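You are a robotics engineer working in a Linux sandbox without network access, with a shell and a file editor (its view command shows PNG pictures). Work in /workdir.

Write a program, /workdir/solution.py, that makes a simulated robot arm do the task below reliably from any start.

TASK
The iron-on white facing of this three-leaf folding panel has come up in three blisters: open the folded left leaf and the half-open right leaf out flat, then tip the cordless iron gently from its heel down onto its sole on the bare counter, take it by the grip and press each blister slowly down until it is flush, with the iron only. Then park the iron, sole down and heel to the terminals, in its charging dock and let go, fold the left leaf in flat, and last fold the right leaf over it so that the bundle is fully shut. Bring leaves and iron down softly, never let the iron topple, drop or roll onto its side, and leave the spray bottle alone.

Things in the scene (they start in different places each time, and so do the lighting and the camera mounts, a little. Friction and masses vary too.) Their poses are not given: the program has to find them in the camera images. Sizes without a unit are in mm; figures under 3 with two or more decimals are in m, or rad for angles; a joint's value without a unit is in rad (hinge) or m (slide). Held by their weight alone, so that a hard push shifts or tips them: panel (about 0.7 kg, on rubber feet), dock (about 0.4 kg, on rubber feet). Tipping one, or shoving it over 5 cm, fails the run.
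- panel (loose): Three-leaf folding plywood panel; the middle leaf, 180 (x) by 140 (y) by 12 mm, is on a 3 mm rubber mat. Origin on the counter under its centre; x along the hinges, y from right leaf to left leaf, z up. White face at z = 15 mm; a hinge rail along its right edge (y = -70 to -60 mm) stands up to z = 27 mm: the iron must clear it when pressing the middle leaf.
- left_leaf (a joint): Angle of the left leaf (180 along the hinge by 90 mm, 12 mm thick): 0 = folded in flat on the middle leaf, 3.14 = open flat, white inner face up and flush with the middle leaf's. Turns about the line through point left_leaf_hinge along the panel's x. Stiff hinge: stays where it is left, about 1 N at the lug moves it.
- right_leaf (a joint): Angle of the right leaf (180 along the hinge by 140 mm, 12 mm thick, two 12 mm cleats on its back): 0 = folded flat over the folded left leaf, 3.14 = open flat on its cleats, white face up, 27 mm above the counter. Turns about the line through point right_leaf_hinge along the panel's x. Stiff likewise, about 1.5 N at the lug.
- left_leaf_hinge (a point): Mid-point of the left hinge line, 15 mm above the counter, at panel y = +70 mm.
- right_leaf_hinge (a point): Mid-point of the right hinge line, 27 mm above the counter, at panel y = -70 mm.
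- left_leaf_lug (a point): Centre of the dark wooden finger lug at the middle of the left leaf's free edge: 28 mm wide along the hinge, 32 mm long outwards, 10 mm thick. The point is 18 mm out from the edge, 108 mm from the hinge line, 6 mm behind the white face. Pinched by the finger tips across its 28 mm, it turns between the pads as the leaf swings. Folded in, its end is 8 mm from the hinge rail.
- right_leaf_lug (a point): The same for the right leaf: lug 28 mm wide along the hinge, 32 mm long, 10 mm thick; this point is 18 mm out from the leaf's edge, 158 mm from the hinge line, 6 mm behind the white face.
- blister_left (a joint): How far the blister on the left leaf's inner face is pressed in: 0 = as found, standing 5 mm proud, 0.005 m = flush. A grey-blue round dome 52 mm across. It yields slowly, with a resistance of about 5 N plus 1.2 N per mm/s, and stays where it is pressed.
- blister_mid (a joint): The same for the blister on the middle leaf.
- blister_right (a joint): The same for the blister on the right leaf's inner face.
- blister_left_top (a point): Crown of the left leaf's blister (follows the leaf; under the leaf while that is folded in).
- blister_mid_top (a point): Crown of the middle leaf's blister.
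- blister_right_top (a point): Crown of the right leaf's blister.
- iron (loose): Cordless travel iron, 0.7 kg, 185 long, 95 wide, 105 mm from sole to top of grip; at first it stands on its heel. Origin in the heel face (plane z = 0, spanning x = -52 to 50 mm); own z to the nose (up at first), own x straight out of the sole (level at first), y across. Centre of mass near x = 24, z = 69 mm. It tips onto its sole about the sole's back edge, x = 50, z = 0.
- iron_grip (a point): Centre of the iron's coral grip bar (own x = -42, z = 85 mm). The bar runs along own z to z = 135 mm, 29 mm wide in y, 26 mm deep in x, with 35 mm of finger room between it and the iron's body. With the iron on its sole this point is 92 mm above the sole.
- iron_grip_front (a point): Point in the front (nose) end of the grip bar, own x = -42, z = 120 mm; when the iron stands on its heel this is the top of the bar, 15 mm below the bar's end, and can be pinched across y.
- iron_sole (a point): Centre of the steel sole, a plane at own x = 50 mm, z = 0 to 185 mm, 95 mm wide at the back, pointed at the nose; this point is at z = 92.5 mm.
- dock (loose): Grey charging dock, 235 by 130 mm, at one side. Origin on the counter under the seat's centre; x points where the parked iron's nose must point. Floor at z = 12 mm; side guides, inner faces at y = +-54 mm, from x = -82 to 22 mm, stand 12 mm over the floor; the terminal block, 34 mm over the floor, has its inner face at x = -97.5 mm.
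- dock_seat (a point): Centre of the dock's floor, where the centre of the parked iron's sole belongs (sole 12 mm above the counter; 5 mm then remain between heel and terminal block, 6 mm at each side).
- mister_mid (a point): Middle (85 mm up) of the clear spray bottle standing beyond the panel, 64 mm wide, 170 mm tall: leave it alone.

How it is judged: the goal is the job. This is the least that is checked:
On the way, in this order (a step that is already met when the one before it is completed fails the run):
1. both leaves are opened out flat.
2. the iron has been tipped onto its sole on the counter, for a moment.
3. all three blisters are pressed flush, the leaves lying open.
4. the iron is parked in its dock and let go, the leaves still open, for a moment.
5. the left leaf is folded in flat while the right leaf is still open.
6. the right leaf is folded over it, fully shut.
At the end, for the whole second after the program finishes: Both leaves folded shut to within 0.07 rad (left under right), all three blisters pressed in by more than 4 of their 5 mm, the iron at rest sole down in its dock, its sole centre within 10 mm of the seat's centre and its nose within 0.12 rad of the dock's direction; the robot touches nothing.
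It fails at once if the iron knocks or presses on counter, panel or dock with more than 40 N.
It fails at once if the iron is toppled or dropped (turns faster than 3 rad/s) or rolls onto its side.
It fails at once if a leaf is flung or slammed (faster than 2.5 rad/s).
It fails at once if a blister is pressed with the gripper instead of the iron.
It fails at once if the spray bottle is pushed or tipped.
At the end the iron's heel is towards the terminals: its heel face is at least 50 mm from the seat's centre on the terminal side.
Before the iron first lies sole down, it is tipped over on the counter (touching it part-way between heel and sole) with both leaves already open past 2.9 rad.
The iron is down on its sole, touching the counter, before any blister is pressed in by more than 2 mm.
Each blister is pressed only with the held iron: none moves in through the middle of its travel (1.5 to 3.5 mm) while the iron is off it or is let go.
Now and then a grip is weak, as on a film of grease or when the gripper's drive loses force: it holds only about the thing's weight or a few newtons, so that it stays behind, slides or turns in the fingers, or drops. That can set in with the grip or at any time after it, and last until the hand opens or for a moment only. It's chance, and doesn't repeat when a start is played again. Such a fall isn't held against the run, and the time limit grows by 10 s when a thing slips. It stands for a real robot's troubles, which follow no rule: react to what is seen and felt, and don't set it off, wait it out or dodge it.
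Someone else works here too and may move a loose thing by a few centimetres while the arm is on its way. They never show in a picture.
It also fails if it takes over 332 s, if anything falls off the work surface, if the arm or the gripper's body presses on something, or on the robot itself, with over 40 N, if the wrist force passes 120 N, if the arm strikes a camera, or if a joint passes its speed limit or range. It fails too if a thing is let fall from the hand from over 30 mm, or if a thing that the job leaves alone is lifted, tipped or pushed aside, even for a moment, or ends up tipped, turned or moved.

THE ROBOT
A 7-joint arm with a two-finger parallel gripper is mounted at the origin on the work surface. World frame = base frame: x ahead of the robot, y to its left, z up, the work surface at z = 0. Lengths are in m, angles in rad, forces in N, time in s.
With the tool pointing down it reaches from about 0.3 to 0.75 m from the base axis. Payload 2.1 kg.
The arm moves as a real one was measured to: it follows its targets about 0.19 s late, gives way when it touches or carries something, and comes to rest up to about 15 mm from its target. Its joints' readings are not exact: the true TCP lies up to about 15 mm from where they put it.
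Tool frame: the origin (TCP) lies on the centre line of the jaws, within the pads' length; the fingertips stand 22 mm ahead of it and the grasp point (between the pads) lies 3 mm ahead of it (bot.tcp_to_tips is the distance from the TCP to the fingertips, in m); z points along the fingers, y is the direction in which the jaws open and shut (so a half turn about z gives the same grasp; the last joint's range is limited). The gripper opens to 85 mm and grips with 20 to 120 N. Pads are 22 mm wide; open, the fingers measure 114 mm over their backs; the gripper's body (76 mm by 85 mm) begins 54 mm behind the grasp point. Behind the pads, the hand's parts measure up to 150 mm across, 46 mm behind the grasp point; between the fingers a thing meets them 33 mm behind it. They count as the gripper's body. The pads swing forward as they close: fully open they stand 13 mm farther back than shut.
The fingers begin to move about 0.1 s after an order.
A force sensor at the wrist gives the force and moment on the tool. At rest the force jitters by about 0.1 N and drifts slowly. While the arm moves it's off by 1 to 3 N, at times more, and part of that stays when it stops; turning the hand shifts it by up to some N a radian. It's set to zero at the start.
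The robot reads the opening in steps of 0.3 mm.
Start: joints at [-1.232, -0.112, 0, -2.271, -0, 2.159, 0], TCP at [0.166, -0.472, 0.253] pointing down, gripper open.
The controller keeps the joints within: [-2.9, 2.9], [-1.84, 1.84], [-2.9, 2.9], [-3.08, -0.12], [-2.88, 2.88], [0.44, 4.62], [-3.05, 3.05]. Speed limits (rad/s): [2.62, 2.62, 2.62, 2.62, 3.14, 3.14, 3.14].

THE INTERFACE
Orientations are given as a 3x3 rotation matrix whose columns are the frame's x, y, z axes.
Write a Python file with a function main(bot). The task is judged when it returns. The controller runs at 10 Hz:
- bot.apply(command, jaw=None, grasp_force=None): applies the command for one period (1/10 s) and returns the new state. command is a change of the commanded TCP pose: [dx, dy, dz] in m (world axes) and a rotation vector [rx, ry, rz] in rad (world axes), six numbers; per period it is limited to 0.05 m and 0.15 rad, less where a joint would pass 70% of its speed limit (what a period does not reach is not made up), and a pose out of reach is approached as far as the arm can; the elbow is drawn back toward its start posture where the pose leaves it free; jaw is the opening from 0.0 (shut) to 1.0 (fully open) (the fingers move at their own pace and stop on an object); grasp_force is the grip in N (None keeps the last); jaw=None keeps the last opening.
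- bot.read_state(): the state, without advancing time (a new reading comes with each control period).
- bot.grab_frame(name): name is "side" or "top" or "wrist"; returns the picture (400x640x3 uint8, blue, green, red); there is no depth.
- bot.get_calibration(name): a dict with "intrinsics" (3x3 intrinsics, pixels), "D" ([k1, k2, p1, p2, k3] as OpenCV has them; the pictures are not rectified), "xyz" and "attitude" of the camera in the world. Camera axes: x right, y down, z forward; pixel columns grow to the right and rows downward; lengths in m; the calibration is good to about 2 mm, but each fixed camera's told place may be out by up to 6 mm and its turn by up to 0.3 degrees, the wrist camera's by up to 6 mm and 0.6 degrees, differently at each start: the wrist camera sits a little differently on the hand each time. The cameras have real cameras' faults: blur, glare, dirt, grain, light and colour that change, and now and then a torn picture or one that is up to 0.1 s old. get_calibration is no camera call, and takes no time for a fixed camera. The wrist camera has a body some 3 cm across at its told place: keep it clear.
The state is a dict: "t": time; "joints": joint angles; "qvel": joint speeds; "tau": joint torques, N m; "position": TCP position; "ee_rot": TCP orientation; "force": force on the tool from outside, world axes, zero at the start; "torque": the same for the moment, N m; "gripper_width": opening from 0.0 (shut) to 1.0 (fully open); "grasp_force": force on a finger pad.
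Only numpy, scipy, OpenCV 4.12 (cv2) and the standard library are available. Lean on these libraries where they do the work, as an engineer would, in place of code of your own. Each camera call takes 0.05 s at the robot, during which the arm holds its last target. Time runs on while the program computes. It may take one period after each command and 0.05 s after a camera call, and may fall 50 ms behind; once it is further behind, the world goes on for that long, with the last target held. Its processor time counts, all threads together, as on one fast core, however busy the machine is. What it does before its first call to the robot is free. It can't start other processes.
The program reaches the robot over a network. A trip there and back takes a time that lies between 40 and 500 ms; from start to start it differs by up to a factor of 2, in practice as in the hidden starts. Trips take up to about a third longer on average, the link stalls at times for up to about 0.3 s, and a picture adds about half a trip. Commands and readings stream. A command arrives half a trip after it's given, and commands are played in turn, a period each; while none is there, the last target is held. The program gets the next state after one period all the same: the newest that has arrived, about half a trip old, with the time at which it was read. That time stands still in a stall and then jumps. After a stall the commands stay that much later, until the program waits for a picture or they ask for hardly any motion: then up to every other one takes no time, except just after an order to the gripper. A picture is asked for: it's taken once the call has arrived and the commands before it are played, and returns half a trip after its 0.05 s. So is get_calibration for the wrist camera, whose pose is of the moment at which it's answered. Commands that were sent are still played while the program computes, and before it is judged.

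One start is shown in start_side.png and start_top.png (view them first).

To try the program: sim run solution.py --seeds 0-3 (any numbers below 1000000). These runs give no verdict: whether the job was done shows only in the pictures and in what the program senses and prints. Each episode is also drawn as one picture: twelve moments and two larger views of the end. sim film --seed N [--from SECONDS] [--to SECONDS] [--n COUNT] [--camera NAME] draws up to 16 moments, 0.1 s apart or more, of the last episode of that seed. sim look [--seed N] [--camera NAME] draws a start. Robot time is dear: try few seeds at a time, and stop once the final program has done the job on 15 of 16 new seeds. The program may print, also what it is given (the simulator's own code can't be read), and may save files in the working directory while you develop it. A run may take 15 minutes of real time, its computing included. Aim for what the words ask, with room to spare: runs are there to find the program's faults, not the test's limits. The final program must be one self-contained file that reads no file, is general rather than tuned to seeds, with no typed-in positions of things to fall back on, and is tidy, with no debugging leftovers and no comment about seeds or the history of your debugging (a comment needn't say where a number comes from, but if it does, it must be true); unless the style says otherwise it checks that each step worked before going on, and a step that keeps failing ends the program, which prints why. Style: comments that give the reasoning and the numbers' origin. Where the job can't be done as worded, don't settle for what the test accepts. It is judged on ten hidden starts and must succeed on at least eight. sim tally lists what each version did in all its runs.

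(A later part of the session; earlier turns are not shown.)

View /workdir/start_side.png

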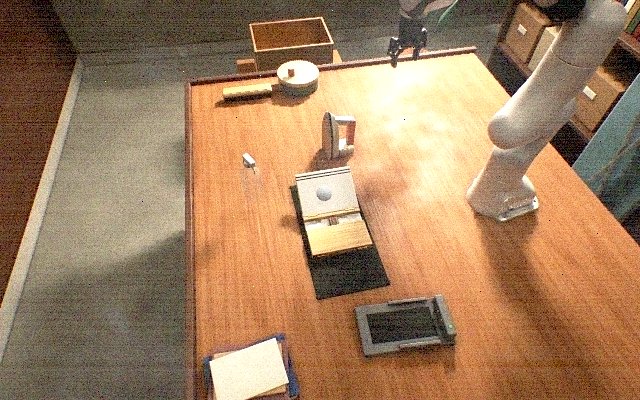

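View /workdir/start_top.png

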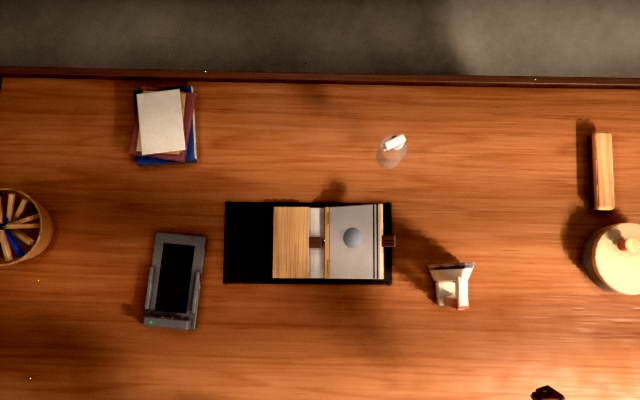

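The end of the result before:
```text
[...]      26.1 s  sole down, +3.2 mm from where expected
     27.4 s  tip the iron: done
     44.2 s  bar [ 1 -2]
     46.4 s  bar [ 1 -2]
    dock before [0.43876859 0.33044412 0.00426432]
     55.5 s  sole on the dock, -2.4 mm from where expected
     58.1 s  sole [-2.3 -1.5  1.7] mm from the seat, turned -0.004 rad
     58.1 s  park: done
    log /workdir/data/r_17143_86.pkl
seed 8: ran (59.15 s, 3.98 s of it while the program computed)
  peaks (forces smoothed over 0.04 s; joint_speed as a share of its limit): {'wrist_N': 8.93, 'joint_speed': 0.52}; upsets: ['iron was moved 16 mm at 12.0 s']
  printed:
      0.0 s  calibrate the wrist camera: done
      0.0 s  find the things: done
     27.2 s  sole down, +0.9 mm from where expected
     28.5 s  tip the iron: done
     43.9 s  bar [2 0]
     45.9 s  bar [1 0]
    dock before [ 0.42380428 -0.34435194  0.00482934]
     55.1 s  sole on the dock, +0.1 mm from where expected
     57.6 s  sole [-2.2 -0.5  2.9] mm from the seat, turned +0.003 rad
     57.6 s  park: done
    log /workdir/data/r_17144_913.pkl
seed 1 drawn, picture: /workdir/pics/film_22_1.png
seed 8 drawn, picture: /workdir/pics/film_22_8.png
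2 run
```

```bash
cd /workdir && python3 dev/show.py data/r_17292_217.pkl fits | sed -n 14,45p; python3 dev/show.py data/r_17292_217.pkl steps 100 127 3; grep " cop" data/out_b.txt | head -30; sim film --seed 10 --from 101 --to 127 --n 16 --camera wrist
```

```text
13 72.6 IRON 0.83 [ 478.4 -317.    52.9] [-0.003  0.003] 0.132 [] locate<home_in<take_iron<press
14 72.6 IRON 0.83 [ 478.4 -317.    52.8] [-0.004  0.004] 0.132 [] locate<home_in<take_iron<press
15 86.3 IRON 0.72 [ 480.6 -173.3   86.8] [-0.036  0.006] -0.021 [] locate<take_iron<press<attempt
16 86.3 IRON 0.72 [ 480.9 -173.2   86.2] [-0.035  0.007] -0.021 [] locate<take_iron<press<attempt
17 87.8 IRON 0.68 [ 480.1 -174.1   87.4] [-0.039  0.003] -0.014 [] locate<home_in<take_iron<press
18 87.8 IRON 0.69 [ 480.1 -174.1   87.5] [-0.039  0.002] -0.014 [] locate<home_in<take_iron<press
19 94.1 PANEL 0.9 [578.1   4.1   6.4] [-0.004  0.002] -0.055 [3.139 3.143] locate<home_in<press<attempt
20 110.2 IRON 0.76 [465.7  -3.4  71.5] [0.125 0.002] -0.085 [] locate<take_iron<press<attempt
21 110.2 IRON 0.75 [465.6  -3.4  71.7] [0.124 0.002] -0.085 [] locate<take_iron<press<attempt
22 111.9 IRON 0.65 [467.5  -3.8  72. ] [0.122 0.005] -0.08 [] locate<home_in<take_iron<press
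23 111.9 IRON 0.65 [467.5  -3.8  72. ] [0.122 0.005] -0.08 [] locate<home_in<take_iron<press
24 118.2 PANEL 0.83 [580.3   5.8   7.4] [ 0.003 -0.003] -0.053 [3.133 3.186] locate<home_in<press<attempt
25 118.2 PANEL 0.84 [580.2   5.9   8. ] [ 0.006 -0.004] -0.053 [3.137 3.194] locate<home_in<press<attempt
26 128.9 PANEL 0.75 [582.4   6.4   5. ] [0.007 0.   ] -0.054 [3.14  3.184] locate<home_in<press<attempt
27 128.9 PANEL 0.76 [582.4   6.4   5.1] [ 0.009 -0.   ] -0.054 [3.138 3.183] locate<home_in<press<attempt
28 141.1 DOCK 0.89 [445.3 318.9   4. ] [ 0.002 -0.   ] -0.044 [] locate<park<attempt<iron_blisters
29 146.5 IRON 0.57 [358.2 317.7  70.5] [-0.003 -0.055] -0.07 [] locate<take_iron<park<attempt
30 146.5 IRON 0.68 [352.7 318.8  66.6] [0.001 0.008] -0.079 [] locate<take_iron<park<attempt
31 148.2 IRON 0.7 [353.7 320.6  66.2] [-0.     0.006] -0.08 [] locate<home_in<take_iron<park
32 148.2 IRON 0.69 [353.7 320.6  66.2] [-0.     0.006] -0.08 [] locate<home_in<take_iron<park
33 155.1 DOCK 0.98 [443.9 320.4   3.7] [-0.004 -0.01 ] -0.037 [] locate<park<attempt<iron_blisters
34 157.2 DOCK 0.98 [447.2 320.2   2.6] [ 0.001 -0.004] -0.04 [] locate<park<attempt<iron_blisters
35 166.1 IRON 0.62 [360.5 323.2  64.8] [0.    0.007] -0.043 [] locate<check_parked<park<attempt
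36 166.1 IRON 0.62 [360.4 323.2  64.9] [0.001 0.007] -0.042 [] locate<check_parked<park<attempt
37 166.1 DOCK 0.97 [445.8 319.    1.7] [ 0.002 -0.012] -0.039 [] locate<check_parked<park<attempt
38 169.3 PANEL 0.94 [578.    5.    5.4] [-0.     0.001] -0.06 [3.139 3.144] locate<survey_panel<check_leaves<check_b
39 173.0 IRON 0.64 [361.5 323.5  64.6] [0.001 0.007] -0.044 [] locate<home_in<take_iron<press
40 173.0 IRON 0.64 [361.4 323.5  64.6] [0.001 0.007] -0.044 [] locate<home_in<take_iron<press
41 182.9 PANEL 0.85 [580.4   7.4   5.2] [ 0.001 -0.005] -0.054 [3.138 3.153] locate<home_in<press<attempt
42 182.9 PANEL 0.86 [580.4   7.4   5.5] [ 0.003 -0.005] -0.055 [3.14  3.156] locate<home_in<press<attempt
43 194.8 DOCK 0.99 [444.9 318.9   3.9] [-0.    -0.014] -0.037 [] locate<park<attempt<iron_blisters
44 196.8 DOCK 0.96 [447.6 319.5   3.2] [ 0.002 -0.002] -0.039 [] locate<park<attempt<iron_blisters
100.0 [ 558.6 -128.3  130.6] [-2.1 -0.6  2.8] [ 3. -0. -2.] [ 1.3 -1.3  7.6] [-0.02 -0.51  0.03] 27.2 111 bear_down<press<attemp
100.3 [ 558.5 -128.3  130.6] [-2.1 -0.2  2.8] [-1. -0. -2.] [ 1.5 -1.3  8. ] [ 0.03 -0.5   0.03] 27.2 111 bear_down<press<attemp
100.6 [ 558.5 -128.4  130.6] [-2.2  0.1  2.8] [-5. -0. -2.] [ 1.3 -0.6  8.7] [ 0.07 -0.47  0.03] 27.2 111 bear_down<press<attemp
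100.9 [ 558.5 -128.4  130.5] [ 0. -0. -2.] [ 1. -0.  0.] [ 1.   0.2 10.2] [-0.05 -0.34 -0.  ] 27.2 111 move<lift_iron<press<a
101.2 [ 558.7 -130.1  131.9] [  0.2  -1.8 -13.7] [ 0. -2. -3.] [ 0.  -1.  -8.4] [ 0.14  0.06 -0.  ] 27.2 109 move<lift_iron<press<a
101.5 [ 559.1 -131.   140.4] [ 8.4 -2.4 -6.6] [-1. -2. -5.] [-0.1 -0.4 -7.4] [0.12 0.05 0.01] 27.2 109 move<press<attempt<iro
101.8 [ 556.5 -130.8  147.2] [ 20.9 -16.8   0.6] [-2. -6. -4.] [ 0.5 -0.7 -8.5] [ 0.12 -0.08  0.01] 27.2 109 move<press<attempt<iro
102.1 [ 538.8 -120.6  143.1] [  4.1 -42.7  -3.5] [ 1.  7. -1.] [-0.2 -1.6 -8.7] [0.03 0.07 0.01] 27.2 109 move<press<attempt<iro
102.4 [532.6 -85.9 143.7] [ -4.3 -46.9  -2.9] [0. 8. 2.] [-0.8  0.2 -8.2] [0.15 0.04 0.01] 27.2 109 move<press<attempt<iro
102.7 [534.4 -44.2 144.2] [ -4.4 -39.6  -2.3] [-1.  7.  4.] [ 0.6 -0.6 -8.7] [0.18 0.02 0.01] 27.2 109 move<press<attempt<iro
103.0 [536.7  -7.1 147.2] [ 1.4 12.1  3.2] [-0. -6.  2.] [-1.1  0.8 -1.2] [ 0.35  0.09 -0.01] 33.0 0 halt<put_down<recover<
103.3 [538.1  -5.5 155.8] [ 2.8 13.7 14.8] [ -4. -21.  -0.] [ 0.6 -0.4 -0. ] [0.13 0.04 0.02] 16.0 0 touch<put_down<recover
103.6 [538.6 -16.5 156.5] [ 3.3  2.7 16.9] [ -0. -26.  -3.] [0.1 2.6 8.2] [0.76 0.   0.  ] -0.0 4 wait<put_down<recover<
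103.9 [538.6 -16.5 156.4] [ 3.3  2.7 16.9] [ -0. -26.  -3.] [0.2 2.6 8.5] [ 0.8  -0.01  0.02] -0.0 4 wait<put_down<recover<
104.2 [538.6 -16.4 156.4] [ 3.3  2.8 16.8] [ -0. -26.  -2.] [0.3 2.3 8.5] [ 0.77 -0.03  0.01] -0.0 4 wait<put_down<recover<
104.5 [538.6 -16.3 156.4] [ 3.3  2.9 16.8] [ -1. -26.  -2.] [0.4 2.6 8.3] [ 0.78 -0.05  0.01] -0.0 4 wait<put_down<recover<
104.8 [538.6 -16.2 156.4] [ 3.2  3.  16.8] [ -1. -26.  -2.] [0.4 2.6 8.1] [ 0.79 -0.06  0.01] -0.0 4 wait<put_down<recover<
105.1 [538.6 -16.2 156.4] [ 3.3  3.  16.8] [ -1. -26.  -2.] [0.4 2.7 8.4] [ 0.81 -0.06  0.02] -0.0 4 wait<put_down<recover<
105.4 [538.6 -16.2 156.3] [ 3.3  3.  16.8] [ -2. -26.  -1.] [0.4 2.7 8.5] [ 0.81 -0.05  0.01] -0.0 4 wait<put_down<recover<
105.7 [538.6 -16.2 156.3] [ 3.3  3.  16.8] [ -2. -26.  -1.] [0.5 2.8 8.4] [ 0.81 -0.04  0.01] -0.0 4 wait<put_down<recover<
106.0 [538.6 -16.2 156.3] [ 3.3  3.  16.8] [ -2. -26.  -1.] [0.5 2.7 8.6] [ 0.82 -0.04  0.02] -0.0 4 wait<put_down<recover<
106.3 [538.6 -16.2 156.3] [ 3.3  3.  16.8] [ -3. -26.  -1.] [0.6 2.6 8.6] [ 0.82 -0.04  0.01] -0.0 4 wait<put_down<recover<
106.6 [538.6 -16.2 156.3] [ 3.3  3.  16.8] [ -3. -26.  -1.] [0.4 2.8 8.7] [ 0.83 -0.02  0.02] -0.0 4 wait<put_down<recover<
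106.9 [538.6 -16.2 156.3] [ 3.3  3.  16.8] [ -3. -26.  -1.] [0.4 2.8 8.5] [ 0.84 -0.03  0.02] -0.0 4 wait<put_down<recover<
107.2 [538.6 -16.2 156.3] [ 3.3  3.  16.8] [ -3. -26.  -1.] [0.4 2.8 8.6] [ 0.84 -0.03  0.01] -0.0 4 wait<put_down<recover<
107.5 [538.6 -16.2 156.3] [-0. -0.  0.] [-0. -0.  0.] [0.4 2.7 8.8] [ 0.84 -0.02  0.01] -0.0 4 halt<let_go<put_down<r
107.8 [537.3 -15.1 156.8] [-1.3  1.   0.5] [-1.  0.  2.] [-0.1 -0.5  0.1] [0.11 0.09 0.02] 17.0 0 work_jaw<let_go<put_do
108.1 [536.1 -15.4 156.5] [-2.5  0.7  0.2] [-1.  1.  2.] [-0.2 -0.1  0.2] [ 0.1   0.08 -0.  ] 55.8 0 work_jaw<let_go<put_do
108.4 [536.2 -15.5 156.6] [-2.4  0.5 -9.7] [-1.  1.  2.] [-0.1  0.   0.1] [0.1  0.08 0.01] 55.8 0 move<let_go<put_down<r
108.7 [537.5 -15.6 167.9] [ -0.6  -0.3 -26.7] [-3. -0.  1.] [ 0.3 -0.2 -0.4] [0.11 0.08 0.01] 55.8 0 move<let_go<put_down<r
109.0 [538.8 -15.6 197. ] [ 1.   0.  -9.3] [-8. -6.  1.] [ 0.  -0.4  0.8] [0.1  0.08 0.01] 55.8 0 move<take_iron<press<a
109.3 [536.4 -15.8 210.5] [  0.6   2.3 -25. ] [-16.  -8.   0.] [-0.2 -0.3 -0. ] [0.12 0.08 0.  ] 55.8 0 move<take_iron<press<a
109.6 [535.5 -20.3 238.6] [  0.7  -1.1 -11.4] [-12.  -5.  -1.] [ 0.5 -0.4 -0.3] [0.09 0.07 0.  ] 55.8 0 settle<take_iron<press
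109.9 [534.1 -21.  253.3] [-0.7 -1.8  3.3] [-7. -6. -0.] [-0.  -0.3  0.2] [0.09 0.06 0.01] 55.8 0 settle<take_iron<press
110.6 [533.4 -20.3 252.8] [-1.8 -3.2 10.3] [-3. -3.  5.] [ 0.2 -0.5  0.3] [0.07 0.06 0.01] 55.8 0 move<home_in<take_iron
110.9 [533.3 -17.8 238.6] [-3.2 -8.5 24.5] [-2.  1. 17.] [-0.1 -0.8 -0.6] [0.06 0.05 0.02] 55.8 0 move<home_in<take_iron
111.2 [534.1  -7.8 208.6] [-3.2 -3.3 12.1] [-0.  4. 12.] [-0.5  0.1 -0.2] [0.08 0.06 0.  ] 55.8 0 move<home_in<take_iron
111.5 [534.9  -3.8 192.3] [-2.5  0.4 -3.3] [1. 7. 3.] [-0.4  0.1 -0.1] [ 0.07  0.05 -0.01] 55.8 0 settle<home_in<take_ir
112.1 [535.8  -3.7 192.2] [-1.6  0.4 -1.4] [1. 4. 1.] [-0.3 -0.5  0.2] [0.07 0.05 0.01] 55.8 0 move<close_on<take_iro
112.4 [536.6  -3.7 191.5] [-1.5  0.6 13.8] [ 1.  0. -1.] [-0.5 -0.1  0.9] [ 0.07  0.05 -0.  ] 55.8 0 move<close_on<take_iro
112.7 [536.9  -3.4 175.9] [-1.9  1.  15.6] [ 2. -1. -2.] [-0.8  0.  -0.2] [0.07 0.06 0.02] 55.8 0 move<close_on<take_iro
113.0 [537.5  -3.1 157.9] [-1.5  1.3  2.5] [ 2.  1. -0.] [ 0.4 -0.5  0.3] [0.07 0.06 0.01] 55.8 0 settle<close_on<take_i
113.3 [538.1  -3.  153.4] [-0.9  1.3 -2. ] [ 3.  1. -0.] [ 0.3 -0.3  0.3] [0.07 0.06 0.01] 55.8 0 settle<close_on<take_i
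113.6 [538.3  -3.1 153.5] [-0.7  1.2  1.6] [2. 1. 1.] [ 0.1 -0.4  0.1] [0.07 0.06 0.01] 55.8 0 move<close_on<take_iro
113.9 [539.   -3.5 151.6] [-0.   0.8 10.2] [ 1. -2.  1.] [-0.1 -0.4  0.9] [0.06 0.07 0.  ] 55.8 0 move<close_on<take_iro
114.2 [538.7  -4.2 140.5] [-0.4  0.1  9.6] [ 1. -1. -0.] [ 0.8 -0.9  0.4] [0.06 0.06 0.01] 55.8 0 move<close_on<take_iro
114.5 [538.8  -4.5 129.7] [-0.3 -0.1  9.1] [ 1.  0. -0.] [-0.1 -0.3  0.1] [ 0.06  0.06 -0.  ] 55.8 0 move<close_on<take_iro
114.8 [538.9  -4.6 120.1] [-0.1 -0.3  2.7] [ 0.  0. -0.] [-0.4 -0.1 -0. ] [0.07 0.06 0.  ] 55.8 0 settle<close_on<take_i
115.1 [539.1  -4.7 116.9] [ 0.  -0.3 -0.5] [ 1.  1. -0.] [-0.2 -0.7  0. ] [0.08 0.04 0.01] 55.8 0 settle<close_on<take_i
115.4 [539.2  -4.6 116.9] [ 0.1 -0.2 -0.5] [ 0.  0. -0.] [-0.4 -0.7 -0.2] [0.08 0.05 0.01] 39.2 0 work_jaw<close_on<take
115.9 [540.3  -4.5 118.3] [ 1.  -0.2 -1. ] [-3. -5.  1.] [ 0.6 -0.4  0.7] [-0.2  -0.06  0.03] 28.4 111 move<lift_iron<take_ir
116.2 [540.7  -4.8 120. ] [ -0.4  -0.1 -15.3] [ -4. -11.  -0.] [-0.5 -0.2 -8.3] [0.18 0.06 0.01] 28.1 108 move<lift_iron<take_ir
116.5 [544.4  -5.3 132.1] [  2.3  -0.4 -12.1] [-5. -6. -0.] [ 0.1 -0.4 -8.5] [ 0.18 -0.03  0.  ] 28.1 108 move<lift_iron<take_ir
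116.8 [545.8  -5.3 142. ] [ 3.7 -0.4 -2.3] [-4. -5. -0.] [ 0.6 -0.3 -8.1] [ 0.16 -0.01  0.02] 28.1 108 settle<take_iron<press
117.1 [544.8  -5.1 141.7] [ 3.5 -4.6 -2.3] [-2. -1. -9.] [ 0.2 -0.2 -8.1] [ 0.16 -0.06  0.01] 28.1 108 move<press<attempt<iro
117.4 [540.5  -1.  140.5] [ 0.2 -8.3 -3.1] [ -2.   4. -14.] [-0.8 -0.5 -7.7] [ 0.13 -0.02  0.01] 28.1 108 move<press<attempt<iro
117.7 [539.5   7.  142.2] [-0.8 -1.  -1.5] [-2.  2.  1.] [ 0.1  0.1 -8.2] [ 0.22 -0.06  0.  ] 28.1 108 move<home_in<press<att
118.0 [539.8   7.7 143. ] [-0.5 -0.3 -0.7] [-2.  0.  2.] [-0.1 -0.3 -8.3] [ 0.18 -0.04  0.01] 28.1 108 move<home_in<press<att
118.6 [539.8   7.7 143. ] [-1.  -0.7  2.3] [-2.  0.  2.] [-0.2 -0.5 -8.3] [ 0.15 -0.04 -0.  ] 28.1 108 move<press<attempt<iro
118.9 [540.2   7.8 141.3] [-1.8 -1.6  9.5] [-2. -0. -0.] [-0.2 -0.2 -8.1] [ 0.14 -0.03  0.  ] 28.1 108 move<press<attempt<iro
119.2 [541.1   9.1 132.3] [-1.5 -0.8  5. ] [-1.  1. -1.] [-0.3  0.2 -8.3] [ 0.15 -0.04  0.01] 28.1 108 move<press<attempt<iro
119.5 [541.4  10.  127.3] [-1.2 -0.   1.4] [-0.  2.  0.] [-0.2 -0.1 -8.2] [ 0.15 -0.04 -0.  ] 28.1 108 touch<press<attempt<ir
119.8 [541.6  10.  126.9] [-1.   0.   3.1] [-0.  1.  0.] [ 0.  -0.3 -8. ] [ 0.14 -0.05  0.01] 28.1 108 touch<press<attempt<ir
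120.1 [541.1  10.1 124.6] [-1.5  0.2  2.9] [-0.  1.  0.] [-0.  -0.2 -8.1] [ 0.14 -0.02  0.01] 28.1 108 touch<press<attempt<ir
120.4 [541.1  10.3 122.4] [-1.5  0.3  2.8] [0. 1. 1.] [ 0.3 -0.1 -8.3] [ 0.15 -0.03  0.  ] 28.1 108 touch<press<attempt<ir
120.7 [541.1  10.4 120.4] [-1.5  0.4  2.9] [0. 1. 1.] [ 0.3 -0.1 -8.4] [ 0.14 -0.03  0.  ] 28.1 108 touch<press<attempt<ir
121.0 [541.1  10.5 118.3] [-1.5  0.5  2.9] [0. 1. 1.] [-0.  -0.1 -8.2] [ 0.14 -0.03  0.01] 28.1 108 touch<press<attempt<ir
121.3 [541.   10.6 116.2] [-1.5  0.7  2.9] [1. 1. 1.] [-0.1 -0.2 -8.1] [ 0.14 -0.02  0.  ] 28.1 108 touch<press<attempt<ir
121.6 [541.1  10.6 115.6] [-1.5  0.7  3. ] [1. 0. 1.] [-0.7  0.1 -6.1] [ 0.12  0.18 -0.  ] 28.1 109 bear_down<press<attemp
121.9 [541.   10.7 115.5] [-1.6  0.7  2.9] [1. 1. 1.] [-0.6 -0.4 -4.6] [0.09 0.14 0.01] 28.1 109 bear_down<press<attemp
122.2 [540.8  10.7 115.4] [-1.8  0.7  2.8] [1. 1. 1.] [-0.4 -0.4 -3.1] [0.08 0.09 0.01] 28.1 109 bear_down<press<attemp
122.5 [540.5  10.7 115.1] [-2.1  0.7  2.5] [0. 2. 1.] [ 0.1 -0.2 -2.6] [ 0.1  -0.11  0.  ] 28.1 109 bear_down<press<attemp
122.8 [540.2  10.7 114.8] [-2.4  0.8  2.2] [0. 2. 1.] [ 0.5 -0.2 -2.6] [ 0.09 -0.28  0.  ] 28.1 109 bear_down<press<attemp
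123.1 [540.2  10.7 114.6] [-2.4  0.7  2. ] [0. 2. 1.] [ 0.3 -0.5 -1.4] [ 0.12 -0.27  0.01] 28.1 109 bear_down<press<attemp
123.4 [540.2  10.7 114.5] [-2.4  0.7  1.9] [0. 2. 1.] [ 0.2 -0.2 -0.1] [ 0.18 -0.23  0.01] 28.1 108 bear_down<press<attemp
123.7 [540.2  10.6 114.4] [-2.4  0.6  1.8] [0. 2. 1.] [ 0.2 -0.7  1.1] [ 0.21 -0.21  0.01] 28.1 108 bear_down<press<attemp
124.0 [540.2  10.6 114.4] [-2.4  0.6  1.8] [0. 2. 1.] [ 0.4 -0.6  2.2] [ 0.28 -0.2   0.02] 28.1 108 bear_down<press<attemp
124.3 [540.2  10.5 114.3] [-2.4  0.6  1.7] [-1.  2.  1.] [ 0.2 -0.6  3.4] [ 0.32 -0.19  0.02] 28.1 108 bear_down<press<attemp
124.6 [540.1  10.5 114.2] [-2.4  0.8  1.6] [-3.  2.  1.] [ 0.3 -0.8  4.6] [ 0.23 -0.16  0.02] 28.1 107 bear_down<press<attemp
124.9 [540.   10.1 114. ] [-2.5  0.4  1.4] [ 2.  3. -2.] [ 0.2 -1.3  5.7] [ 0.08 -0.21  0.05] 28.1 108 bear_down<press<attemp
125.2 [540.    9.7 113.9] [-2.6  0.3  1.3] [ 2.  3. -2.] [ 0.1 -1.   7.1] [ 0.27 -0.2   0.07] 28.1 107 bear_down<press<attemp
125.5 [540.    9.3 113.7] [-2.6 -0.1  1. ] [ 4.  4. -2.] [ 0.1 -0.3  8. ] [ 0.47 -0.2   0.08] 28.1 107 bear_down<press<attemp
125.8 [539.9   9.1 113.5] [-2.7 -0.1  0.9] [ 3.  4. -2.] [-0.  -0.5  9.1] [ 0.49 -0.19  0.08] 28.1 107 bear_down<press<attemp
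126.1 [540.4   9.2 114.6] [ 0.5  0.2 -4.9] [ 3. -2. -2.] [-0.4 -0.3 -7.8] [0.09 0.05 0.01] 28.1 110 move<lift_iron<press<a
126.4 [540.3   9.2 119.4] [  0.4   0.1 -17.4] [ 3. -0. -2.] [-0.5 -0.2 -8.8] [ 0.11 -0.    0.01] 28.1 110 move<lift_iron<press<a
126.7 [542.9   9.  137.2] [ 0.4  0.1 -4.3] [ 2. -4. -3.] [ 0.3 -0.2 -7.5] [ 0.07 -0.06  0.  ] 28.1 110 move<press<attempt<iro
127.0 [545.4   9.  142.4] [-15.1  -4.8   0.8] [ 2. -4. -5.] [-0.4 -0.4 -7.9] [0.1  0.09 0.01] 28.1 110 move<press<attempt<iro
    100.3 s  cop 23 -11 [ 1.2 -0.9 16.2] [-17.   8.   0.]
    100.4 s  cop 24 -12 [ 1.2 -0.9 16.3] [-15.   8.   0.]
    100.5 s  cop 20 -9 [ 1.1 -0.7 16.1] [-14.   8.   0.]
    100.6 s  cop 18 -11 [ 1.2 -0.6 16.7] [-13.   8.   0.]
    100.7 s  cop 10 -10 [ 1.1 -0.2 17. ] [-13.   8.   0.]
    125.6 s  cop 15 -7 [ 0.1 -0.  16.3] [8. 0. 0.]
    125.7 s  cop 11 -9 [ 0.2  0.2 16.9] [8. 0. 0.]
    125.8 s  cop 16 -7 [ 0.1 -0.1 17.1] [9. 0. 0.]
    135.5 s  cop 32 8 [-1.3 -0.4 16.4] [31.  5.  0.]
    135.6 s  cop 30 6 [-0.7 -0.1 16.7] [34.  5.  0.]
    135.7 s  cop 30 4 [-0.1 -0.  17.1] [36.  5.  0.]
    135.8 s  cop 32 -0 [ 0.7  0.1 16.9] [39.  5.  0.]
    135.9 s  cop 27 -4 [ 1.3  0.5 16.5] [41.  5.  0.]
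    136.0 s  cop 23 -0 [ 1.2  0.8 16.4] [43.  5.  0.]
    136.1 s  cop 21 -3 [ 1.2  0.9 16.5] [44.  5.  0.]
    136.2 s  cop 20 -3 [ 1.1  0.9 17.1] [45.  5.  0.]
    136.3 s  cop 24 -1 [ 0.8  0.6 17.5] [47.  5.  0.]
    136.4 s  cop 23 2 [ 0.6  0.5 17.9] [49.  5.  0.]
    136.5 s  cop 26 1 [ 0.5  0.1 18. ] [52.  5.  0.]
    136.6 s  cop 26 1 [ 0.4  0.1 18.3] [54.  5.  0.]
    136.7 s  cop 24 1 [ 0.3  0.  18.5] [56.  5.  0.]
    136.8 s  cop 23 6 [-0.   0.1 18.2] [58.  5.  0.]
    136.9 s  cop 28 0 [ 0.2 -0.2 18.3] [61.  5.  0.]
    137.0 s  cop 25 0 [ 0.2 -0.1 18.6] [63.  5.  0.]
    137.1 s  cop 22 7 [-0.2 -0.  18.8] [65.  5.  0.]
    137.2 s  cop 25 3 [-0.1 -0.2 19. ] [68.  5.  0.]
    137.3 s  cop 21 3 [-0.   0.  18.8] [69.  5.  0.]
    137.4 s  cop 18 9 [-0.3  0.1 19. ] [70.  5.  0.]
    137.5 s  cop 19 16 [-0.8  0.1 19. ] [71.  5.  0.]
    137.6 s  cop 18 12 [-0.6  0.1 19.3] [72.  5.  0.]
picture: /workdir/pics/part_3_10.png
```

View /workdir/pics/part_3_10.png

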